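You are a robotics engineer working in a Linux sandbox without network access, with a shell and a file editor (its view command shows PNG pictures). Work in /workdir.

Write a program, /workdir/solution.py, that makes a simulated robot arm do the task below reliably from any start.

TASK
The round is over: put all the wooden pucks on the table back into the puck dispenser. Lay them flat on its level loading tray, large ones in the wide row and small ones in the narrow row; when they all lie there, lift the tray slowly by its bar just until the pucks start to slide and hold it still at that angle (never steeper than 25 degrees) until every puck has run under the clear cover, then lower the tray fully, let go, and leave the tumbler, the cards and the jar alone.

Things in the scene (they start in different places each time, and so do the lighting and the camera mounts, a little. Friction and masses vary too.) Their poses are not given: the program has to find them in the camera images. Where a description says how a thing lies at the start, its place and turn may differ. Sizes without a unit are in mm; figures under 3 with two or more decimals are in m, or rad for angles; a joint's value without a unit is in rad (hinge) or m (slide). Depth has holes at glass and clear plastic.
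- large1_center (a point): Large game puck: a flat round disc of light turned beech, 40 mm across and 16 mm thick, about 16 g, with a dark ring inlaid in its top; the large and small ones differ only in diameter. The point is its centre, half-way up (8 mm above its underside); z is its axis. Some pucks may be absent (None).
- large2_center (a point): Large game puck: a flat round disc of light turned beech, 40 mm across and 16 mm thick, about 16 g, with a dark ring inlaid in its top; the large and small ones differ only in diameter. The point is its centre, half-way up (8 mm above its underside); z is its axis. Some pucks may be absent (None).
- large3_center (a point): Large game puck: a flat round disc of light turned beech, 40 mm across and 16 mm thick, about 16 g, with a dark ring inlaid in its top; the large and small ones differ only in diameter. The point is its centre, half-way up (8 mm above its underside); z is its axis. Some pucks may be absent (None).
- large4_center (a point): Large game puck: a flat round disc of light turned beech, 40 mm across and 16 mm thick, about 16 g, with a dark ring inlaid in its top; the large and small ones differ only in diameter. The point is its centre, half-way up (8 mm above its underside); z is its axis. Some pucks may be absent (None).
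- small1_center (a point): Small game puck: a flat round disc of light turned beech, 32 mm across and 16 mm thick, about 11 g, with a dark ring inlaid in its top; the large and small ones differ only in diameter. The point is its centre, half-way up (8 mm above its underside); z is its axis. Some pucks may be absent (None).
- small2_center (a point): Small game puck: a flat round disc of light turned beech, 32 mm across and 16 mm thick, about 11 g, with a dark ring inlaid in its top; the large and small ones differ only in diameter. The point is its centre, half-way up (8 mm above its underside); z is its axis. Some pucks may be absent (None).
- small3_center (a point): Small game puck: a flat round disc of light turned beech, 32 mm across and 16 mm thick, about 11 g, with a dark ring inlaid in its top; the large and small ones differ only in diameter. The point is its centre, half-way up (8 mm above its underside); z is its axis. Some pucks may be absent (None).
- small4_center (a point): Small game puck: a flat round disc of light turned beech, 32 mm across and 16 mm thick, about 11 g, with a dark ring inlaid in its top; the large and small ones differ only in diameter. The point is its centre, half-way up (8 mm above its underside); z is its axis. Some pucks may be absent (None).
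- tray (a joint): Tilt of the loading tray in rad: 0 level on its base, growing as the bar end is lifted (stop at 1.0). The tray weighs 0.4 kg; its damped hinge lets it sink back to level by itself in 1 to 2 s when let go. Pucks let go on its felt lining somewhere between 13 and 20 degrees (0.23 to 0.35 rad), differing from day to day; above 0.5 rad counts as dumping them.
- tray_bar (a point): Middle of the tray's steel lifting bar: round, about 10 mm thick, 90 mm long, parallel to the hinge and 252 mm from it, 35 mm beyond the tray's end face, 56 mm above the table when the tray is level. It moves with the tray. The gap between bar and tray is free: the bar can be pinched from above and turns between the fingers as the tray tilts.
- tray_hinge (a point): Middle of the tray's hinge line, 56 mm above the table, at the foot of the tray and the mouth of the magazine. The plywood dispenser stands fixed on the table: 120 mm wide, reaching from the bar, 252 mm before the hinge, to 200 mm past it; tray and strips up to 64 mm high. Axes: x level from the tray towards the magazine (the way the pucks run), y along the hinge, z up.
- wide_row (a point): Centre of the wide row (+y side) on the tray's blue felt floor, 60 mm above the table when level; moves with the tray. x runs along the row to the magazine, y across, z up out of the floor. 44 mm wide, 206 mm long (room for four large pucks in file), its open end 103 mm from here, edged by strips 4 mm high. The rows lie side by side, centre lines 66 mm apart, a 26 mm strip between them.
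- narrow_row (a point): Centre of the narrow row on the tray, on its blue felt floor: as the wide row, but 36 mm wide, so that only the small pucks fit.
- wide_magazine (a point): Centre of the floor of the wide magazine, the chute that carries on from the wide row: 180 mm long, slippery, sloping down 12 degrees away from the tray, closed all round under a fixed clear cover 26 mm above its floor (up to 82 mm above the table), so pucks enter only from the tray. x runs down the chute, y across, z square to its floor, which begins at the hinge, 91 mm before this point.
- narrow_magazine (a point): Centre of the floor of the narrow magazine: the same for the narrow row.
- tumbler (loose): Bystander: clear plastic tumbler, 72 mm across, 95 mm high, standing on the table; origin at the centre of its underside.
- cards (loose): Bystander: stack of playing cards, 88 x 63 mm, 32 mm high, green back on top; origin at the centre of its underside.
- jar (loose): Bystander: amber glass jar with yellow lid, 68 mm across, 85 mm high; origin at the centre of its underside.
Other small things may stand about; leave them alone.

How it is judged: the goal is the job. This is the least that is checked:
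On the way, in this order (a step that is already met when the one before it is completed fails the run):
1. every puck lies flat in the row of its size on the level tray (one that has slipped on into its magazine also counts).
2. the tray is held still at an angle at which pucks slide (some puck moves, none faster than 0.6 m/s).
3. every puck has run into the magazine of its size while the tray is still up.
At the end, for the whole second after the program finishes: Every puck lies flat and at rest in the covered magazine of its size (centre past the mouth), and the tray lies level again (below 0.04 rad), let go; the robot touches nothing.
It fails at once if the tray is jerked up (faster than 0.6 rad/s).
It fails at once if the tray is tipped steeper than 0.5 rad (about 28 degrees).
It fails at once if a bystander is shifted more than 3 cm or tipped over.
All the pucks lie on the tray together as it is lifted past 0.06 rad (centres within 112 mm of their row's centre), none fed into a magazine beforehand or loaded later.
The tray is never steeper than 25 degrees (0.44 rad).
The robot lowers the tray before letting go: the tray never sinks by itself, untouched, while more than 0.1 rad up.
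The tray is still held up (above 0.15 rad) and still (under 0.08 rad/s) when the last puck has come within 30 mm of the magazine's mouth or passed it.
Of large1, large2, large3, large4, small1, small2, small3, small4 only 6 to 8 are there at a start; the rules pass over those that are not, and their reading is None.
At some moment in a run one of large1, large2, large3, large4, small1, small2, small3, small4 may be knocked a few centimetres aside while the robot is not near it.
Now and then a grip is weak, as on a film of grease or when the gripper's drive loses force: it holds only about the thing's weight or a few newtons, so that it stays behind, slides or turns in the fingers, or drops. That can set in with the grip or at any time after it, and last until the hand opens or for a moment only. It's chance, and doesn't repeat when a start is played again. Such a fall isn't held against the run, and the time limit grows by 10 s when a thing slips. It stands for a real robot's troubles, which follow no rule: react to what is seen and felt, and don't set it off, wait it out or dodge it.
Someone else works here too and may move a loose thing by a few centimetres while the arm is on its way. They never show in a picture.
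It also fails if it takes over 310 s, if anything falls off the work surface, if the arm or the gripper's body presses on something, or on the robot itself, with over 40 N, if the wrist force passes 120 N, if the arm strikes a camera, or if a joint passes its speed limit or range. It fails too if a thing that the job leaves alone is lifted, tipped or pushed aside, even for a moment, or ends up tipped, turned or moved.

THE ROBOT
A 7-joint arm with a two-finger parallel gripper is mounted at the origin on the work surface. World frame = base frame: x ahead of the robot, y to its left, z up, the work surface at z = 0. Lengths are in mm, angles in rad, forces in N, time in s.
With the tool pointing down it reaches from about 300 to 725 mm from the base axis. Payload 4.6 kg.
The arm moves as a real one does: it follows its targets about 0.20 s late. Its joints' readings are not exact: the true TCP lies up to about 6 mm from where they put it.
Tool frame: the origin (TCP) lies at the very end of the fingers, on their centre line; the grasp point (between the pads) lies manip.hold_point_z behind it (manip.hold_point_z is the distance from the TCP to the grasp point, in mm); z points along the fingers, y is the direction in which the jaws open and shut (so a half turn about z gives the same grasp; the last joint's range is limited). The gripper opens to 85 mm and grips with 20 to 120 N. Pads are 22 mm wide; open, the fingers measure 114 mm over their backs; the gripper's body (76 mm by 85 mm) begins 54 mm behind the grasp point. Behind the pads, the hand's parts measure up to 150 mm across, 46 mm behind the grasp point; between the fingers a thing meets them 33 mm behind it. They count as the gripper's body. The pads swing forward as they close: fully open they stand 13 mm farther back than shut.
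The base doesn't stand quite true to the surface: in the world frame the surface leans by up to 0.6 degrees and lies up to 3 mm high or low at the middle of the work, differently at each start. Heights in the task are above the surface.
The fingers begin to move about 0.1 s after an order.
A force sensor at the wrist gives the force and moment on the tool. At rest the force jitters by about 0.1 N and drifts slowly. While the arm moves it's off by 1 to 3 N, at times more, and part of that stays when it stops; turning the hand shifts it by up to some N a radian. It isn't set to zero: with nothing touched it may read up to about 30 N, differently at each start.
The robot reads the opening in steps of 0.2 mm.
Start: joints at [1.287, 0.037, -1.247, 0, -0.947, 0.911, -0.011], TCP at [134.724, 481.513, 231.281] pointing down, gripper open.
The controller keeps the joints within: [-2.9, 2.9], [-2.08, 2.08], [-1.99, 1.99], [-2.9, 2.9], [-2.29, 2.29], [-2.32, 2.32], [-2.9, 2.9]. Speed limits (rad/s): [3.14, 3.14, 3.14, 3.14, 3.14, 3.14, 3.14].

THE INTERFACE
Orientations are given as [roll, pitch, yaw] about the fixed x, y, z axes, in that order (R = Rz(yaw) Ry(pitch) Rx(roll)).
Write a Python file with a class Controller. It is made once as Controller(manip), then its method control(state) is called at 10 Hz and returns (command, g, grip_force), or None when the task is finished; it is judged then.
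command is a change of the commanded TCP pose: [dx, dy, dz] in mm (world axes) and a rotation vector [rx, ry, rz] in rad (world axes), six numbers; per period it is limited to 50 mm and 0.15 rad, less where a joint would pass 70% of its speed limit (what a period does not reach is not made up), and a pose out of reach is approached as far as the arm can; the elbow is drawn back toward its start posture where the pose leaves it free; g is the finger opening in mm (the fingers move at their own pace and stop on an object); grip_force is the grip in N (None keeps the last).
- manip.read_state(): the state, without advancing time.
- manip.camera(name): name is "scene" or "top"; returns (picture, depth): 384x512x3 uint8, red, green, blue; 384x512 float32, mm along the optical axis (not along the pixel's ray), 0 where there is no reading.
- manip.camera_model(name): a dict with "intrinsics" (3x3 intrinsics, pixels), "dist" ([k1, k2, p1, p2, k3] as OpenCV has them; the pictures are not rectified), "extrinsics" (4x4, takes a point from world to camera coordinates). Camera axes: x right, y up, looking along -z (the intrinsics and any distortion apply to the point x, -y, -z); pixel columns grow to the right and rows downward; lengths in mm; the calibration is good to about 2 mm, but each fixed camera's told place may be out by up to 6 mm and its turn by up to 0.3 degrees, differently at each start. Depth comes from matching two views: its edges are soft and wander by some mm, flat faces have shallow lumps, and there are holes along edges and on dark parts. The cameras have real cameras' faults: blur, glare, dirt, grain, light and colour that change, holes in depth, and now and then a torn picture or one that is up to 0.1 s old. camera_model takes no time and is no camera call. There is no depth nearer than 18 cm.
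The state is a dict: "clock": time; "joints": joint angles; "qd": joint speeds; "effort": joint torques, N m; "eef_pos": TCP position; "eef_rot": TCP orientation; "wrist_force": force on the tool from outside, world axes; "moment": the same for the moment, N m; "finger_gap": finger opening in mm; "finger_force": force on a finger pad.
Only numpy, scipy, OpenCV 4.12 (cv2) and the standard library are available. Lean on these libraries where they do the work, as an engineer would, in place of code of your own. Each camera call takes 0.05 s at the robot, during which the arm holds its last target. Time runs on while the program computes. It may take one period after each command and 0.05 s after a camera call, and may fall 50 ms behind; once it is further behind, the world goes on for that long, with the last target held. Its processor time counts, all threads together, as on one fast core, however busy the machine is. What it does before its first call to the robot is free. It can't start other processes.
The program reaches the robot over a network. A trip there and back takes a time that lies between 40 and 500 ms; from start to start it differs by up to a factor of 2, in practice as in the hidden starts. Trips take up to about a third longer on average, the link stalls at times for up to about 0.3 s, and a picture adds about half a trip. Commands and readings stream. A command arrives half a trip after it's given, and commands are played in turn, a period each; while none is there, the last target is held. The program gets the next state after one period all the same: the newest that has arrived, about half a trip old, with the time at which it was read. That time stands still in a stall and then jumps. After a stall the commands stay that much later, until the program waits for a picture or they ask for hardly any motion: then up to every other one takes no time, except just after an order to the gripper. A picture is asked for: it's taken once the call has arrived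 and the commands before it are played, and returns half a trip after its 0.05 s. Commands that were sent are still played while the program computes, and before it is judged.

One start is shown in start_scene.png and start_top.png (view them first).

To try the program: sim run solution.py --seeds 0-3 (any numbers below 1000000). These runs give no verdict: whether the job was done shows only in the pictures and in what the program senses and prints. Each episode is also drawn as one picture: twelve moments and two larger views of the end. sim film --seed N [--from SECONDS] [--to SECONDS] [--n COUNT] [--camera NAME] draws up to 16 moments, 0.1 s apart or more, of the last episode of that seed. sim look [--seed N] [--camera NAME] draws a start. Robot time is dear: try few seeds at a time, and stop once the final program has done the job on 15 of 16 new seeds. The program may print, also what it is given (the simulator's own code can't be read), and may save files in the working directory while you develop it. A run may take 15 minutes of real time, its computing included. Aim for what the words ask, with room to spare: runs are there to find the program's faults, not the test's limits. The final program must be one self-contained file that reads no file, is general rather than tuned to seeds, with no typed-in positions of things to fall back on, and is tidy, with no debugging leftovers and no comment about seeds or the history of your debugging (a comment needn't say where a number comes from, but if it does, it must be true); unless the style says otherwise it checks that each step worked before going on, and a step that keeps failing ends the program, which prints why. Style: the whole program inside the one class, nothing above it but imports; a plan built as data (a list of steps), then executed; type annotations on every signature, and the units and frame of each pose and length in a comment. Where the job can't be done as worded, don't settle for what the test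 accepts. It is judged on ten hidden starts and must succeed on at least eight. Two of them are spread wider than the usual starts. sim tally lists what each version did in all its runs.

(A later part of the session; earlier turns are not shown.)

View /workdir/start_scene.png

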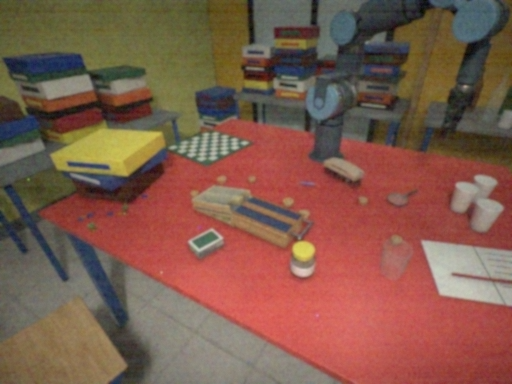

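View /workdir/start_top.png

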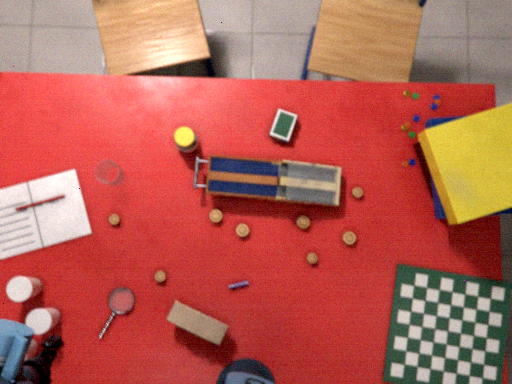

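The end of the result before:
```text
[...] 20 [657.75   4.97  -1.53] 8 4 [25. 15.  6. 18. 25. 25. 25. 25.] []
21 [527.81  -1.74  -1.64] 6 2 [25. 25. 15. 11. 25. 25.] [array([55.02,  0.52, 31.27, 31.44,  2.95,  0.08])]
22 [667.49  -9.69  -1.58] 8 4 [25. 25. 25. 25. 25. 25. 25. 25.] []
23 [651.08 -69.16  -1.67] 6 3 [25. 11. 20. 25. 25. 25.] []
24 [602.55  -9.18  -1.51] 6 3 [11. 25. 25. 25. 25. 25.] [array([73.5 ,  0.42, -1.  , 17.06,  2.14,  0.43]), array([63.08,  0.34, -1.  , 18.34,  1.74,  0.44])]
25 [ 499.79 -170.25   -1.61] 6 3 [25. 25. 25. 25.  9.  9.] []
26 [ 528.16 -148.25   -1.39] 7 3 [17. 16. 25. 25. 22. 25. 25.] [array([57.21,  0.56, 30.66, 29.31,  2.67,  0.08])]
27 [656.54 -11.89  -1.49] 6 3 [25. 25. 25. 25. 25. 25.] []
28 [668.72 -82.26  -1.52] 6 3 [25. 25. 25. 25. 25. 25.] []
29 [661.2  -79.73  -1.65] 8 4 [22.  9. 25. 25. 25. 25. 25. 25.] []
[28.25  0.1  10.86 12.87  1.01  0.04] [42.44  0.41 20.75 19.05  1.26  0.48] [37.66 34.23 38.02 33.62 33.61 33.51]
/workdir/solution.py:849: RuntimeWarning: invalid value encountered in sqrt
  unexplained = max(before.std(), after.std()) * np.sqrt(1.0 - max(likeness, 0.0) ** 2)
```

```bash
cd /workdir; PYTHONPATH=dev python3 - <<'E'
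from ed import *
R('self._warmth(mean_colour) > 0.12 and','self._warmth(mean_colour) > 0.05 and')
R('''                if -6.0 < np.median(np.nan_to_num(heights[under])) - known["top"] < 22.0:''','''                if -6.0 < np.median(np.nan_to_num(heights[under] - known["top"])) < 22.0:''')
R('keep pucks that only the depth picture still shows','keep unseen pucks unless the depth shows them gone')
R('np.sqrt(1.0 - max(likeness, 0.0) ** 2)','np.sqrt(1.0 - np.clip(likeness, 0.0, 1.0) ** 2)')
R('''        standing = top - raised * self.FLOOR
''','''        standing = top - raised * self.FLOOR
        if standing > 24.0 and not raised and self._over_bar(above_tray):
            return None
''')
R('''        x, y = np.moveaxis(self._to_tray(self.tray_seen, self._ground(self.HINGE_HEIGHT)), -1, 0)
        bar = (x > -self.BAR_RADIUS - 10.0) & (x < 0.0) & (np.abs(y) < self.BAR_HALF_LENGTH + 5.0)
        return (bar | self._over_dispenser(self._ground(0.0), 5.0)
''','''        return (self._over_bar(self._ground(self.HINGE_HEIGHT))
                | self._over_dispenser(self._ground(0.0), 5.0)
''')
R('''    def _dispenser_pixels(''','''    def _over_bar(self, xy: np.ndarray) -> np.ndarray:
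        x, y = np.moveaxis(self._to_tray(self.tray_seen, xy), -1, 0)
        return ((x > -self.BAR_RADIUS - 10.0) & (x < self.TRAY_END)
                & (np.abs(y) < self.BAR_HALF_LENGTH + 6.0))

    def _dispenser_pixels(''')
R('''    TIP_HALF_WIDTH, TIP_THICKNESS = 11.0, 6.7
''','''    PAD_HALF_WIDTH = 11.0
    TIP_X, TIP_Y = 9.0, 6.7  # from the TCP to where the shut fingertips meet a strip
''')
R('self.TIP_THICKNESS','self.TIP_Y')
R('self.ROW_END + self.TIP_HALF_WIDTH','self.ROW_END + self.TIP_X')
R('((self.TIP_HALF_WIDTH,','((self.PAD_HALF_WIDTH,')
R('''                moved_at = self.state["clock"]
''','''                moved_at, emptied_at = self.state["clock"], np.inf
''')
W()
E
printf "VERBOSE=False\nTMAX=325\n" > dev/extra.py; cat solution.py dev/tail.py dev/extra.py > dev/run.py; sim run dev/run.py --seeds 11,18,29,39 | cut -c1-420
```

```text
seed 11: ran (167.9 s, 1.97 s of it while the program computed)
  peaks (forces smoothed over 0.04 s; joint_speed as a share of its limit): {'wrist_N': 32.82, 'joint_speed': 0.47}; upsets: ['small1 knocked at 24.0 s']
  printed:
    /workdir/data/r_219978056.pkl
    0.2   seen 7 []
    18.5 tray [ 642.41 -106.28   -1.76] arm-seen [ 4.8   1.12 -1.19] floor [ 0.55  1.25 53.62] cam slope 5.049218985045679 shift -1.2
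    31.9 picked [433.53 389.34] 40.0 16.0 gap 38.0 shift -0.9 placed [-182.   31.] excess 0.9
    47.6 picked [505.02  -5.59] 40.0 16.0 gap 38.0 shift -0.7 placed [-133.53   31.  ] excess 1.3
    64.0 picked [ 392.09 -179.85] 40.0 16.0 gap 38.0 shift -0.9 placed [-86.  31.] excess 1.4
    81.4 picked [ 499.58 -181.85] 40.0 16.0 gap 38.0 shift -1.0 placed [-38.  31.] excess 1.6
    97.1 picked [532.4   91.53] 32.0 16.0 gap 29.8 shift -0.8 placed [-186.  -35.] excess 1.0
    114.4 picked [ 523.87 -342.35] 32.0 16.0 gap 29.8 shift -1.4 placed [-138.  -35.] excess 1.0
    132.1 picked [ 571.93 -391.05] 32.0 16.0 gap 29.8 shift -1.8 placed [-90. -35.] excess 1.3
    134.5   seen 7 [(40, -179.0, 30.4), (40, -132.0, 31.2), (40, -88.0, 30.7), (40, -38.2, 31.3), (32, -185.8, -35.0), (32, -140.6, -34.9), (32, -92.5, -34.9)]
    158.0 pour 0.165:161 0.172:145 0.179:145* 0.179:183* 0.179:170* 0.179:79* 0.179:4* 0.179:1 0.179:0 0.179:3 0.179:0 0.186:2 0.193:0 0.200:4 0.207:0 0.214:0 0.221:0 [-0.02] bar off [-251.7    0. ]
    163.1 lowered dz 3.0
    165.5   seen 0 []
    Done: 7 pucks are in the magazines and the tray is level
seed 18: stopped at 191.05 s: the program stopped with an error, or used up its computing time (191.05 s, 1.32 s of it while the program computed)
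  peaks (forces smoothed over 0.04 s; joint_speed as a share of its limit): {'wrist_N': 31.34, 'joint_speed': 0.56}; upsets: ['large4 knocked at 8.0 s', 'large1 was moved 35 mm at 67.6 s']
  printed:
    Traceback (most recent call last):
      File "/workdir/dev/run.py", line 927, in control
        pickle.dump(s.rec,open(s.name,'wb')); return None
        ~~~~~~~~~~~^^^^^^^^^^^^^^^^^^^^^^^^^
    OSError: [Errno 27] File too large
    /workdir/data/r_219978090.pkl
    0.1   seen 8 []
    17.5 tray [634.4  -70.28  -1.74] arm-seen [-1.58 -4.18  0.46] floor [-2.48  6.14 58.45] cam slope -5.386744249963826 shift -5.7
    30.2 picked [372.37 278.04] 40.0 16.0 gap 38.0 shift -5.4 placed [-182.   31.] excess 1.1
    45.3 picked [428.33  -1.22] 40.0 16.0 gap 38.0 shift -4.7 placed [-134.   31.] excess 1.2
    62.1 picked [ 498.89 -118.13] 40.0 16.0 gap 38.0 shift -4.3 placed [-86.  31.] excess 1.2
    70 s, lay every puck in its row: a finger came down on something
    89.1 picked [ 628.12 -320.41] 40.0 16.0 gap 38.0 shift -4.3 placed [-38.  31.] excess 1.2
    104.5 picked [413.01 490.91] 32.0 16.0 gap 29.8 shift -5.3 placed [-186.  -35.] excess 1.2
    119.4 picked [498.26 -11.53] 32.0 16.0 gap 29.8 shift -4.8 placed [-138.  -35.] excess 1.2
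    135.3 picked [ 379.58 -184.6 ] 32.0 16.0 gap 29.8 shift -4.1 placed [-90. -35.] excess -1.7
    151.8 picked [ 448.09 -297.81] 32.0 16.0 gap 29.8 shift -3.8 placed [-42. -35.] excess 1.5
    154.1   seen 8 [(40, -180.0, 31.0), (40, -134.7, 31.5), (40, -84.7, 31.3), (40, -37.7, 31.5), (32, -185.2, -34.3), (32, -139.0, -34.1), (32, -89.1, -34.1), (32, -41.6, -34.1)]
    183.2 pour 0.165:174 0.172:216 0.179:205 0.186:217 0.193:221 0.200:181 0.207:209 0.214:214 0.221:192* 0.221:118* 0.221:18* 0.221:0* 0.221:0 0.221:0 0.221:0 0.221:0 0.228:0 0.235:0 0.242:0 0.249:0 0.256:0 0.263:0 [-0.01] bar off [-252.3    0. ]
    188.4 lowered dz 2.4
    190.7   seen 0 []
    Done: 8 pucks are in the magazines and the tray is level
seed 29: ran (167.94 s, 1.53 s of it while the program computed)
  peaks (forces smoothed over 0.04 s; joint_speed as a share of its limit): {'wrist_N': 28.94, 'joint_speed': 0.49}; upsets: ['large4 knocked at 23.6 s']
  printed:
    /workdir/data/r_219978059.pkl
    0.1   seen 8 []
    16.0 tray [623.51  12.16  -1.66] arm-seen [-2.41 -2.55 -3.85] floor [11.02 -1.98 56.82] cam slope 11.157953130039143 shift 4.5
    27.6 picked [415.69  82.03] 40.0 16.0 gap 38.0 shift 5.2 placed [-182.   31.] excess 1.5
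    43.0 picked [ 453.69 -107.11] 40.0 16.0 gap 38.0 shift 5.3 placed [-134.   31.] excess 1.2
    59.9 picked [ 437.84 -347.99] 40.0 16.0 gap 38.0 shift 5.0 placed [-86.  31.] excess 1.3
    78.1 picked [ 441.44 -483.83] 40.0 16.0 gap 38.0 shift 4.6 placed [-38.  31.] excess 1.3
    92.9 picked [504.44 319.53] 32.0 16.0 gap 29.8 shift 4.8 placed [-186.  -35.] excess 1.0
    106.6 picked [424.83 148.97] 32.0 16.0 gap 29.8 shift 5.1 placed [-138.  -35.] excess 1.2
    121.5 picked [469.86  -8.92] 32.0 16.0 gap 29.8 shift 5.3 placed [-90. -35.] excess 1.5
    137.2 picked [ 431.41 -240.14] 32.0 16.0 gap 29.8 shift 5.2 placed [-42. -35.] excess 1.4
    139.3   seen 8 [(40, -182.3, 31.5), (40, -135.8, 31.4), (40, -89.0, 31.6), (40, -41.3, 31.5), (32, -184.4, -34.6), (32, -137.3, -34.7), (32, -90.1, -34.5), (32, -44.4, -34.5)]
    159.0 pour 0.165:209 0.172:241 0.179:228 0.186:193 0.193:226 0.200:256 0.207:220* 0.207:157* 0.207:25* 0.207:0* 0.207:0 0.207:0 0.207:0 0.207:0 [0.14 0.12] bar off [-252.19   -0.  ]
    163.7 lowered dz 3.0
    165.8   seen 0 []
    Done: 8 pucks are in the magazines and the tray is level
seed 39: stopped at 180.26 s: the program stopped with an error, or used up its computing time (180.26 s, 0.78 s of it while the program computed)
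  peaks (forces smoothed over 0.04 s; joint_speed as a share of its limit): {'wrist_N': 28.01, 'joint_speed': 0.57}
  printed:
    Traceback (most recent call last):
      File "/workdir/dev/run.py", line 927, in control
        pickle.dump(s.rec,open(s.name,'wb')); return None
        ~~~~~~~~~~~^^^^^^^^^^^^^^^^^^^^^^^^^
    OSError: [Errno 27] File too large
    /workdir/data/r_219978123.pkl
    0.1   seen 8 []
    17.6 tray [661.24 -79.65  -1.65] arm-seen [-3.73  2.09 -2.82] floor [-6.67  8.43 57.28] cam slope -3.261071566374311 shift -2.4
    32.0 picked [557.6  357.49] 40.0 16.0 gap 38.0 shift -1.2 placed [-182.   31.] excess 8.1
    46.6 picked [470.08 210.45] 40.0 16.0 gap 38.0 shift -0.4 placed [-134.   31.] excess 1.3
    62.9 picked [ 501.22 -111.89] 40.0 16.0 gap 38.0 shift -0.9 placed [-86.  31.] excess 1.4
    81.7 picked [ 471.08 -456.79] 40.0 16.0 gap 38.0 shift -2.5 placed [-38.  31.] excess 1.1
    96.6 picked [467.14   9.04] 32.0 16.0 gap 29.8 shift -1.6 placed [-186.  -35.] excess 1.6
    112.5 picked [564.15 -11.62] 32.0 16.0 gap 29.8 shift -1.5 placed [-138.  -35.] excess 1.6
    128.2 picked [ 404.24 -189.31] 32.0 16.0 gap 29.8 shift -1.4 placed [-90. -35.] excess 1.8
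    145.3 picked [ 507.1  -303.38] 32.0 16.0 gap 29.8 shift -2.2 placed [-42. -35.] excess 1.5
    147.7   seen 8 [(40, -180.4, 32.1), (40, -131.9, 31.4), (40, -85.4, 31.7), (40, -39.9, 31.4), (32, -186.7, -34.2), (32, -137.2, -34.1), (32, -90.6, -34.3), (32, -43.8, -34.4)]
    172.5 pour 0.165:205 0.172:224 0.179:220 0.186:228 0.193:229 0.200:218 0.207:221 0.214:216 0.221:217 0.228:222 0.235:236* 0.235:172* 0.235:9* 0.235:0* 0.235:0 0.235:0 0.235:0 0.235:0 [0.1  0.11] bar off [-252.15   -0.  ]
    177.5 lowered dz 1.8
    179.8   seen 0 []
    Done: 8 pucks are in the magazines and the tray is level
seed 11 drawn, picture: /workdir/pics/film_49_11.png
seed 18 drawn, picture: /workdir/pics/film_49_18.png
seed 29 drawn, picture: /workdir/pics/film_49_29.png
seed 39 drawn, picture: /workdir/pics/film_49_39.png
4 run
```

```bash
cd /workdir; rm -f data/r_219978090.pkl data/r_219978123.pkl; sed -i 's/emptied_at + 0.04/emptied_at + 0.02/' solution.py
python3 - <<'E'
t=open('dev/tail.py').read()
t=t.replace("r=s.m.camera(n); s.c.rec","r=s.m.camera(n)\n        if s.c.tilt>0 or len(s.c.rec['pics'])>62: return r\n        s.c.rec")
open('dev/tail.py','w').write(t)
E
cat > dev/inject.py <<'E'
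VERBOSE=False
TMAX=330
Logged=Controller
class Controller(Logged):
    n=0; carrying=False; opn=0; bar=False
    def _place(s):
        s.n+=1; s.carrying=s.n in (2,4,6,8); s.lim={2:150,4:60,6:35,8:25}.get(s.n,0)
        s.goal=s._from_tray(s.tray_arm,[s._free_slot(s.held[0]),s.ROW_Y[s.held[0]]])
        yield from super()._place()
    def _read_scene(s,*a):
        Base._read_scene(s,*a)
        s.P('  seen',len(s.pucks),[(int(p['size']),*map(float,s._to_tray(s.tray_seen,p['xy']).round(1)),round(p['top']),p['axis']) for p in s._loose_pucks() if p['top']>20])
    def control(s,st):
        r=super().control(st)
        if r is None: return r
        if s.carrying and st['eef_pos'][2]>90 and np.linalg.norm(st['eef_pos'][:2]-s.goal)<s.lim+45:
            s.carrying=False; s.opn=2; s.P('DROP',s._to_tray(s.tray_arm,st['eef_pos'][:2]))
        if s.tilt>0.12 and not s.bar: s.bar=True; s.opn=6; s.P('BAR DROP')
        if s.opn:
            s.opn-=1; return r[0],(20 if s.at_bar else s.held[0]+4),r[2]
        return r
E
cat solution.py dev/tail.py dev/inject.py > dev/run.py; sim run dev/run.py --seeds 40-42 | cut -c1-300
```

```text
seed 40: ran (186.06 s, 1.53 s of it while the program computed)
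  peaks (forces smoothed over 0.04 s; joint_speed as a share of its limit): {'wrist_N': 35.19, 'joint_speed': 0.54}; upsets: ['small1 knocked at 19.4 s']
  printed:
    /workdir/data/r_220312599.pkl
    0.2   seen 7 []
    18.6 tray [627.09 -61.65  -1.75] arm-seen [3.58 4.6  3.34] floor [ 4.3  -9.81 57.14] cam slope 8.99392516797499 shift -0.5
    30.4 picked [477.99   5.02] 40.0 16.0 gap 38.0 shift -0.1 placed [-182.   31.] excess 1.1
    32.7   seen 7 []
    41.2 DROP [ -26.15 -128.32]
    42 s, lay every puck in its row: the puck slipped out on the way
    44.5   seen 7 []
    57.4 picked [498.75  37.18] 40.0 16.0 gap 38.0 shift 0.0 placed [-134.   31.] excess 1.1
    59.8   seen 7 []
    70.2 DROP [-54.79 -66.68]
    70 s, lay every puck in its row: the puck slipped out on the way
    77.1   seen 7 []
    93.5 picked [ 479.54 -483.38] 40.0 16.0 gap 38.0 shift -1.2 placed [-38.  31.] excess 1.5
    96.0   seen 7 []
    104.0 DROP [-193.12  -85.69]
    106 s, lay every puck in its row: the puck slipped out over the tray
    108.8   seen 7 []
    122.2 picked [512.61 108.88] 32.0 16.0 gap 29.8 shift 0.2 placed [-138.  -35.] excess -1.7
    124.5   seen 7 []
    135.4 DROP [-55.44 -88.05]
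    138 s, lay every puck in its row: the puck slipped out over the tray
    140.4   seen 7 []
    148.8 BAR DROP
    149 s, run the pucks into the magazines: the bar is not between the fingers
    149.4 pour  [] bar off [-251.26   -0.  ]
    150.2 lowered dz 34.5
    152.6   seen 7 []
    176.9 pour 0.165:193 0.172:186 0.179:190 0.186:177 0.193:186 0.200:188 0.207:182 0.214:179 0.221:178 0.228:190* 0.228:172* 0.228:189* 0.228:78* 0.228:0* 0.228:0 0.228:0 0.228:0 [0.14 0.13] bar off [-251.5   -0. ]
    181.9 lowered dz 2.7
    184.2   seen 0 []
    Done: 7 pucks are in the magazines and the tray is level
seed 41: ran (171.52 s, 1.03 s of it while the program computed)
  peaks (forces smoothed over 0.04 s; joint_speed as a share of its limit): {'wrist_N': 34.91, 'joint_speed': 0.43}; upsets: ['large2 was moved 15 mm at 13.6 s']
  printed:
    /workdir/data/r_220312726.pkl
    0.2   seen 6 []
    18.3 tray [664.9   47.51  -1.44] arm-seen [ 5.93 -1.34  3.94] floor [ 7.6  -4.14 57.44] cam slope 8.282948540411203 shift -4.9
    31.7 picked [464.44 433.23] 40.0 16.0 gap 38.0 shift -5.2 placed [-182.   31.] excess 0.8
    33.9   seen 6 []
    41.7 DROP [-121.2  -152.95]
    47 s, lay every puck in its row: the puck slipped out over the tray
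    49.4   seen 6 [(40, -129.7, -36.5, 76, None)]
    59.5 picked [612.06 171.51] 40.0 76.0 gap 37.8 shift -4.8 placed [-134.   31.] excess 0.6
    61.7   seen 6 []
    72.2 DROP [-54.58 -64.12]
    72 s, lay every puck in its row: the puck slipped out on the way
    78.6   seen 6 []
    91.8 picked [462.18 -12.73] 32.0 16.0 gap 29.8 shift -4.4 placed [-186.  -35.] excess 0.7
    93.8   seen 6 []
    105.1 DROP [-96.15 -76.52]
    108 s, lay every puck in its row: the puck slipped out over the tray
    110.2   seen 6 []
    125.3 picked [ 473.31 -355.39] 32.0 16.0 gap 29.8 shift -4.6 placed [-90. -35.] excess 1.0
    127.4   seen 6 []
    135.4 BAR DROP
    136 s, run the pucks into the magazines: the bar is not between the fingers
    135.9 pour  [] bar off [-250.98    0.  ]
    136.7 lowered dz 32.8
    138.9   seen 6 []
    162.5 pour 0.165:162 0.172:168 0.179:181 0.186:169 0.193:194 0.200:191 0.207:174 0.214:187 0.221:184* 0.221:225* 0.221:207* 0.221:159* 0.221:60* 0.221:0* 0.221:0 0.221:0 0.221:0 0.221:0 [0.14 0.14] bar off [-251.43    0.  ]
    167.4 lowered dz 3.3
    169.5   seen 0 []
    Done: 6 pucks are in the magazines and the tray is level
seed 42: ran (189.95 s, 1.25 s of it while the program computed)
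  peaks (forces smoothed over 0.04 s; joint_speed as a share of its limit): {'wrist_N': 36.28, 'joint_speed': 0.36}; upsets: ['large3 knocked at 40.7 s']
  printed:
    /workdir/data/r_220312681.pkl
    0.3   seen 8 []
    17.2 tray [592.51  23.89  -1.49] arm-seen [-5.04  2.01  0.51] floor [-7.26 -1.07 59.12] cam slope -4.056584718398949 shift -5.8
    29.5 picked [336.52 324.57] 40.0 16.0 gap 38.0 shift -5.2 placed [-182.   31.] excess 1.1
    31.4   seen 8 []
    40.7 DROP [ -19.21 -125.08]
    41 s, lay every puck in its row: the puck slipped out on the way
    43.4   seen 8 []
    56.5 picked [472.93  26.32] 40.0 16.0 gap 38.0 shift -5.1 placed [-134.   31.] excess 1.0
    58.5   seen 8 []
    71.9 DROP [-56.07 -59.82]
    72 s, lay every puck in its row: the puck slipped out on the way
    78.1   seen 8 []
    93.5 picked [ 436.64 -425.16] 40.0 16.0 gap 38.0 shift -5.8 placed [-29.24  31.  ] excess 1.4
    95.7   seen 8 []
    103.4 DROP [-163.1   -81.37]
    106 s, lay every puck in its row: the puck slipped out over the tray
    108.0   seen 8 []
    120.9 picked [ 410.33 -115.03] 32.0 16.0 gap 29.8 shift -5.1 placed [-138.  -35.] excess 1.5
    122.7   seen 8 []
    132.4 DROP [-57.51 -84.46]
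    135 s, lay every puck in its row: the puck slipped out over the tray
    137.0   seen 8 []
    151.4 picked [ 417.08 -358.67] 32.0 16.0 gap 29.8 shift -5.8 placed [-42. -35.] excess 1.2
    153.4   seen 8 []
    161.2 BAR DROP
    162 s, run the pucks into the magazines: the bar is not between the fingers
    161.7 pour  [] bar off [-251.81    0.  ]
    162.5 lowered dz 32.8
    164.5   seen 8 []
    181.2 pour 0.165:253 0.172:264 0.179:277* 0.179:269* 0.179:218* 0.179:182* 0.179:109* 0.179:8* 0.179:0* 0.179:0 0.179:0 0.179:0 0.179:0 [0.15 0.13] bar off [-251.89   -0.  ]
    186.2 lowered dz 2.2
    188.1   seen 0 []
    Done: 8 pucks are in the magazines and the tray is level
seed 40 drawn, picture: /workdir/pics/film_52_40.png
seed 41 drawn, picture: /workdir/pics/film_52_41.png
seed 42 drawn, picture: /workdir/pics/film_52_42.png
3 run
```

```bash
cd /workdir; PYTHONPATH=dev python3 - <<'E'
from ed import *
F('_plan','    def control','''
    def _plan(self) -> list[dict]:
        """Each step runs its actions until its check holds, at most `tries` times."""
        return [
            {"goal": "find the dispenser and the pucks", "tries": 3,
             "actions": [self._survey],
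             "done": lambda: self.total > 0},
            {"goal": "feel out the tray", "tries": 5,
             "actions": [self._feel_tray],
             "done": lambda: self.tray_arm is not None},
            {"goal": "lay every puck in its row", "tries": 18,
             "actions": [self._topple, self._pick, self._place, self._look],
             "done": lambda: len(self.pucks) >= self.total and not self._loose_pucks()},
            {"goal": "run the pucks into the magazines", "tries": 4,
             "actions": [self._pinch_bar, self._pour, self._lower_tray, self._look],
             "done": lambda: not any(p["top"] > self.FLOOR for p in self.pucks)},
            {"goal": "see the tray level and no puck left out", "tries": 2,
             "actions": [self._look],
             "done": lambda: self.tray_level and not self.pucks},
        ]

    def _execute(self, plan: list[dict]) -> Motion:
        for step in plan:
            reason = "its check does not hold"
            for _ in range(step["tries"]):
                if step["done"]():
                    break
                fault = yield from self._attempt(step["actions"])
                if fault:
                    reason = fault
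                    print(f"{self.state['clock']:.0f} s, trying to {step['goal']}: {fault}")
                    stuck = yield from self._attempt([self._recover])
                    if stuck:
                        print(f"Stopped: could not back away: {stuck}")
                        return
            if not step["done"]():
                print(f"Stopped: could not {step['goal']}: {reason}")
                return
        print(f"Done: {self.total} pucks have run into the magazines and the tray is level")

    def _attempt(self, actions: list[Callable[[], Motion]]) -> Motion:
        """Run the actions in turn; return what went wrong, or None."""
        try:
            for action in actions:
                yield from action()
        except self.Fault as fault:
            return str(fault)
        return None
''')
R('import Any, Generator','import Any, Callable, Generator')
R('''        self.total = 0 ''','''        self.tray_level = True  # as last seen
        self.misses = 0  # picks that have failed in a row
        self.total = 0 ''')
F('_feel_tray','    def _topple','''
    def _feel_tray(self) -> Motion:
        """Touch the wide row's floor and edges with shut fingers to place it in the arm frame."""
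        row_y = self.ROW_Y[self.LARGE]
        back_x, front_x = self.ROW_END + 30.0, self.ROW_MOUTH - 45.0  # tray frame
        along, across = np.pad(self._axes(self.tray_seen[2]), ((0, 0), (0, 1)))
        up = -self.DOWN
        xy = self._from_tray(self.tray_seen, [back_x, row_y + next(self.probe_shifts)])
        seen_floor = self._table_z(xy) + self.FLOOR
        self.opening = 0.0
        yield from self._travel(xy, self._row_yaw())
        yield from self._move_z(seen_floor + 20.0)
        back = yield from self._feel_row(across, 45.0)
        end = yield from self._feel(-along, 38.0)

        front = back + (front_x - back_x) * along
        front[2] += self._table_z(front[:2]) - self._table_z(back[:2])
        yield from self._move_z(back[2] + 7.0)
        yield from self._move(front + 7.0 * up)
        front = yield from self._feel_row(across, 14.0)
        yield from self._move_z(front[2] + 20.0)

        run = front - back
        yaw = np.arctan2(run[1], run[0])
        if abs(self._wrap(yaw - self.tray_seen[2])) > 0.03:
            raise self.Fault("the felt row does not run the way it was seen to")
        along, across = self._axes(yaw)
        back_x = self.ROW_END + self.TIP_X + (back - end)[:2] @ along
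        self.tray_arm = np.append(back[:2] - back_x * along - row_y * across, yaw)
        slope = np.array([run[2] / np.linalg.norm(run), self.table[:2] @ across])
        self.floor_z = np.append(slope, back[2] - slope @ [back_x, row_y])
        self.table_shift = back[2] - seen_floor

    def _feel_row(self, across: np.ndarray, depth: float) -> Motion:
        """Centre the fingertips in the wide row below; return that floor point (arm frame)."""
        play = self.LARGE + self.ROW_PLAY - 2 * self.TIP_Y
        floor = yield from self._feel(self.DOWN, depth, depth - 10.0)
        yield from self._move_z(floor[2] + 1.5)
        left = yield from self._feel(across, play + 3.0)
        right = yield from self._feel(-across, play + 4.0)
        if abs((left - right) @ across - play) > 4.0:
            raise self.Fault("the fingers are not in the wide row")
        centre = (left + right)[:2] / 2
        yield from self._move(np.append(centre, floor[2] + 1.5), speed=60.0)
        return np.append(centre, floor[2])
''')
R('''        self.probe_shift = 0.0  # mm, tray y: where the next try to feel the row starts
''','')
R('''        self.table_shift = 0.0 ''','''        self.probe_shifts = iter((0.0, 8.0, -8.0, 16.0, -16.0))  # tray y of each try at the row
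        self.table_shift = 0.0 ''')
F('_move','    def _travel','''
    def _move(self, point: np.ndarray, speed: float = 250.0) -> Motion:
        """Straight line to `point` (arm frame) at up to `speed` mm/s."""
        start = self.target.copy()
        change = np.append(point - start[:3], 0.0)
        distance = np.linalg.norm(change)
        for share in self._profile(distance / speed, 3 if distance > 12.0 else 1):
            yield self._command(start + share * change)

    def _move_z(self, z: float, speed: float = 250.0) -> Motion:
        yield from self._move(np.append(self.target[:2], z), speed)
''')
R('''            goal = self.target.copy()
            yaw = goal[3] + self._wrap(self.state["eef_rot"][2] - goal[3])
            self.target = np.append(self.state["eef_pos"], yaw)
''','''            goal = self.target[:3].copy()
            self.target[:3] = self.state["eef_pos"]
''')
R('self._move(np.r_[self._from_tray(self.tray_arm, slot), touch[2] + 2.0, yaw])','self._move(np.append(self._from_tray(self.tray_arm, slot), touch[2] + 2.0))')
R('''        raise self.Fault("a puck stood on its edge")
''','''        yield from self._look()
        if any(p["axis"] is not None for p in self.pucks):
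            raise self.Fault("a puck still stands on its edge")
''')
R('''        puck = loose[0]
''','''        puck = loose[self.misses // 2 % len(loose)]  # after two misses, another goes first
        self.misses += 1
''')
R('''            raise self.Fault("the grip is too weak to carry the puck")
''','''            raise self.Fault("the grip is too weak to carry the puck")
        self.misses = 0
''')
R('''        # A contact above the floor''','''        yield from self._settle()
        self._check_held("the puck slipped out over the tray")
        # A contact above the floor''')
R('''            if (puck["size"] == size and puck["top"] == self.FLOOR + self.THICKNESS
                    and abs(y - self.ROW_Y[size]) < 3.0 and x < self._slot(size, len(seated)) + 14.0):''','''            if (puck["laid"] and puck["size"] == size and puck["top"] == self.FLOOR + self.THICKNESS
                    and abs(y - self.ROW_Y[size]) < 3.0 and x < self._slot(size, len(seated)) + 14.0):''')
R('''"gauged" (the fingers have
        # measured its size) and "axis" (its heading in rad if it stands on edge, else None).''','''"laid" (it is where the
        # fingers laid it) and "axis" (that axis's heading in rad if it stands on edge, else None).''')
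import ed
R('Carry gauged sizes over','Recognise the pucks that were laid')
R('''size=known["size"], gauged=True''','''size=known["size"], laid=True''')
ed.s=ed.s.replace('"gauged"','"laid"')
R('''        return sorted(loose, key=lambda p: (-p["top"], -p["size"], -p["xy"][1]))

    def _all_loaded(self) -> bool:
        return len(self.pucks) >= self.total and not self._loose_pucks()
''','''        return sorted(loose, key=lambda p: (-p["top"], -p["size"],
                                            self._to_tray(self.tray_seen, p["xy"])[0]))
''')
R('those astray on the tray first, then the easiest','those astray on the tray first, then large before small')
R('''        yield from self._tilt_to(self.TILT_START, 0.07)
''','''        self.pucks = []
        yield from self._tilt_to(self.TILT_START, 0.07)
''')
R('''        self.obstacles = self._find_obstacles(heights)
''','''        self.obstacles = self._find_obstacles(colour, heights)
        x = np.arange(self.TRAY_END + 10.0, self.TRAY_END + 60.0)
        strip = self._sample(np.nan_to_num(heights), x, self.STRIP_Y, self.STRIP_TOP)
        self.tray_level = np.median(strip) < self.STRIP_TOP + 8.0
''')
R('np.mean(list(self.ROW_Y.values()))','self.STRIP_Y')
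R('''    ROW_PLAY =''','''    STRIP_Y = -4.0  # middle of the strip between the rows
    ROW_PLAY =''')
R('def _find_obstacles(self, heights','def _find_obstacles(self, colour: np.ndarray, heights')
R('''        points = np.vstack([solid, np.c_[clear, np.full(len(clear), self.TUMBLER_HEIGHT)]])
''','''        # Things too small for the depth picture still show as bright marks on the table.
        marks = (colour - self._backdrop(colour))[..., 1:].max(axis=-1) > 35.0
        small = self._ground(8.0, ndimage.binary_opening(marks, np.ones((2, 2))) & ~self.dispenser)
        points = np.vstack([solid, np.c_[clear, np.full(len(clear), self.TUMBLER_HEIGHT)],
                            np.c_[small, np.full(len(small), 10.0)]])
''')
R('puck["size"] / 2 + 7.0','puck["size"] / 2 + 9.0')
R('''        self._check_bar()

    def _pour''','''        self._check_bar()
        if self.state["finger_force"] < 0.4 * self.GRIP_FORCE:
            raise self.Fault("the grip is too weak to lift the tray")

    def _pour''')
W()
E
OMP_NUM_THREADS=1 python3 dev/t3.py | cut -c1-80
cat > dev/edge.py <<'E'
VERBOSE=False
TMAX=85
Logged=Controller
class Controller(Logged):
    n=0
    def _place(s):
        s.n+=1
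        if s.n>1:
            yield from super()._place(); return
        xy=np.array([520.,330.]); az=np.arctan2(330,520)
        yield from s._travel(xy,az,170.)
        ax=np.array([np.sin(az),-np.cos(az),0])
        for i in range(28): yield np.r_[0,0,0,ax*1.38/28]
        yield from s._wait(6)
        s.P(s.state['eef_rot'],s.state['joints'])
        yield from s._move_z(s._table_z(xy)+36,60.)
        r=yield from s._creep(s.DOWN,20.); s.P(r)
        yield from s._set_opening(s.held[0]+2); yield from s._wait(5)
        yield from s._set_opening(70)
        yield from s._move_z(170.,100.)
        for i in range(28): yield np.r_[0,0,0,-ax*1.38/28]
        yield from s._wait(6)
        s.P(s.state['eef_rot'])
    def _read_scene(s,*a):
        s.Q.clear();Base._read_scene(s,*a)
        s.P('  seen',len(s.pucks),[(p['xy'],round(p['top']),p['axis']) for p in s._loose_pucks() if p['top']>20],[(q[0],np.array(q[1:])) for q in s.Q if 22<q[3]<50])
E
cat solution.py dev/tail.py dev/edge.py > dev/run.py; sim run dev/run.py --seeds 19 | cut -c1-400
```

```text
0 [ 621.39 -107.94   -1.71] 7 3 [25. 25. 25. 19. 25. 25. 25.] []
1 [658.94 -77.16  -1.7 ] 8 4 [25. 25. 25. 22. 25. 25. 25. 25.] [array([44.83,  0
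2 [ 642.48 -105.99   -1.76] 7 4 [25. 25. 25. 25. 25. 25. 25.] [array([32.63,  0.
3 [616.99 -60.62  -1.67] 7 4 [25. 25. 25. 25. 25. 25. 25.] []
4 [599.92  -7.72  -1.75] 7 4 [25. 25. 25. 25. 25. 25. 25.] []
5 [ 642.39 -114.32   -1.63] 7 4 [25. 25. 25. 25. 25. 25. 25.] []
6 [617.48 -81.28  -1.42] 8 4 [25. 25. 25. 25. 25. 25. 25. 25.] []
7 [622.66 -52.53  -1.62] 6 3 [25. 23. 25. 25. 25. 25.] []
8 [634.34 -70.3   -1.74] 8 4 [25. 25. 25. 25. 25. 25. 25. 25.] []
9 [635.23 -38.04  -1.56] 6 3 [25. 25. 25. 25. 25. 25.] []
10 [ 654.89 -135.49   -1.74] 7 3 [25. 25. 25. 25. 25. 25. 25.] []
11 [642.64 -71.48  -1.74] 6 3 [25. 25. 25. 25. 25. 25.] []
12 [666.39 -24.6   -1.51] 8 4 [25. 25. 25. 25. 25. 25. 25. 25.] []
13 [654.58 -95.17  -1.57] 8 4 [25. 25. 25. 25. 25. 25. 25. 25.] [array([60.22,  
14 [ 649.38 -131.33   -1.73] 8 4 [25. 25. 25. 25. 25. 25. 25. 25.] []
15 [628.33 -95.87  -1.62] 8 4 [25. 25. 24. 25. 25. 25. 25. 25.] []
16 [535.32  25.94  -1.49] 6 2 [25. 14. 19. 25. 25. 25.] []
17 [ 657.75 -134.55   -1.64] 8 4 [14. 22. 25. 25. 25. 25. 25. 25.] []
18 [626.48 -54.1   -1.75] 6 2 [25. 25. 25. 25. 25. 25.] [array([43.13,  0.37, 46
19 [623.49  12.14  -1.66] 8 4 [25. 22. 25. 25. 25. 25. 25. 25.] [array([75.77,  
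20 [657.75   4.97  -1.53] 8 4 [25. 15.  6. 18. 25. 25. 25. 25.] []
21 [527.81  -1.74  -1.64] 6 2 [25. 25. 15. 11. 25. 25.] [array([55.02,  0.52, 31
22 [667.49  -9.69  -1.58] 8 4 [25. 25. 25. 25. 25. 25. 25. 25.] []
23 [651.08 -69.16  -1.67] 6 3 [25. 11. 20. 25. 25. 25.] []
24 [602.55  -9.18  -1.51] 6 3 [11. 25. 25. 25. 25. 25.] [array([73.5 ,  0.42, -1
25 [ 499.79 -170.25   -1.61] 6 3 [25. 25. 25. 25.  9.  9.] []
26 [ 528.16 -148.25   -1.39] 7 3 [17. 16. 25. 25. 22. 25. 25.] [array([57.21,  0
27 [656.54 -11.89  -1.49] 6 3 [25. 25. 25. 25. 25. 25.] []
28 [668.72 -82.26  -1.52] 6 3 [25. 25. 25. 25. 25. 25.] []
29 [661.2  -79.73  -1.65] 8 4 [22.  9. 25. 25. 25. 25. 25. 25.] []
[28.25  0.1  10.86 12.87  1.01  0.04] [42.44  0.41 20.75 19.05  1.26  0.48] [37.
seed 19: stopped at 35.23 s: the arm or the gripper's body pressed on something with over 40 N (arm wrist2 on the_hand_brush_near2_c0) (35.23 s, 0.77 s of it while the program computed)
  peaks (forces smoothed over 0.04 s; joint_speed as a share of its limit): {'wrist_N': 33.37, 'joint_speed': 0.65}; upsets: ['small4 knocked at 22.1 s']
  printed:
    /workdir/data/r_220891097.pkl
    0.4   seen 7 [] []
    21.7 tray [ 654.9  -135.49   -1.74] arm-seen [-10.1   -5.02  -2.96] floor [-7.51  7.41 55.46] cam slope -6.461282212471066 shift -0.9
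    32.8 [ 3.14 -1.36  0.56] [ 0.56  0.23 -1.99 -0.   -1.89 -2.32  0.  ]
seed 19 drawn, picture: /workdir/pics/film_53_19.png
1 run
```

```bash
cd /workdir; PYTHONPATH=dev python3 - <<'E'
from ed import *
R('''        if standing > 24.0 and not raised and self._over_bar(above_tray):
            return None
''','''        if not raised and np.median(self.first_heights[core]) > 24.0:
            return None  # this stood here from the start, too tall for a puck
''')
R('''        self.first_picture, self.dispenser = colour, self._dispenser_pixels()
''','''        self.first_picture, self.dispenser = colour, self._dispenser_pixels()
        self.first_heights = np.nan_to_num(self._heights(depth))
''')
R('''        self.dispenser = np.zeros(0)''','''        self.first_heights = np.zeros(0)  # mm above the table at each of its pixels
        self.dispenser = np.zeros(0)''')
R('''        if not raised and np.median(self.first_heights[core]) > 24.0:''','''        if standing > 24.0 and not raised and np.median(self.first_heights[core]) > 24.0:''')
i=__import__('ed').s
F('_over_bar','    def _backdrop','''
    def _dispenser_pixels(self) -> np.ndarray:
        """Where the dispenser and its bar show in the top picture."""
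        x, y = np.moveaxis(self._to_tray(self.tray_seen, self._ground(self.HINGE_HEIGHT)), -1, 0)
        bar = (x > -self.BAR_RADIUS - 10.0) & (x < 0.0) & (np.abs(y) < self.BAR_HALF_LENGTH + 6.0)
        return (bar | self._over_dispenser(self._ground(0.0), 5.0)
                | self._over_dispenser(self._ground(self.COVER_TOP), 5.0))
''')
W()
E
sed -i 's/\[520.,330.\]); az=np.arctan2(330,520)/[500.,470.]); az=np.arctan2(470,500)/; s/+36,60/+40,60/; s/DOWN,20./DOWN,14./' dev/edge.py
cat solution.py dev/tail.py dev/edge.py > dev/run.py; sim run dev/run.py --seeds 19 | cut -c1-400
```

```text
seed 19: stopped at 34.72 s: the arm or the gripper's body pressed on something with over 40 N (arm wrist1 on the_hand_brush_near2_c0) (34.72 s, 0.26 s of it while the program computed)
  peaks (forces smoothed over 0.04 s; joint_speed as a share of its limit): {'wrist_N': 23.09, 'joint_speed': 0.53}; upsets: ['small4 knocked at 21.5 s']
  printed:
    /workdir/data/r_221020359.pkl
    0.1   seen 7 [] []
    21.1 tray [ 654.9  -135.5    -1.74] arm-seen [-9.68 -5.29 -2.26] floor [-6.61  7.53 55.42] cam slope -6.5571065725829145 shift -1.2
    32.2 [ 3.14 -1.35  0.75] [ 0.74  0.1  -1.98 -0.   -1.4  -1.69  0.  ]
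seed 19 drawn, picture: /workdir/pics/film_54_19.png
1 run
```

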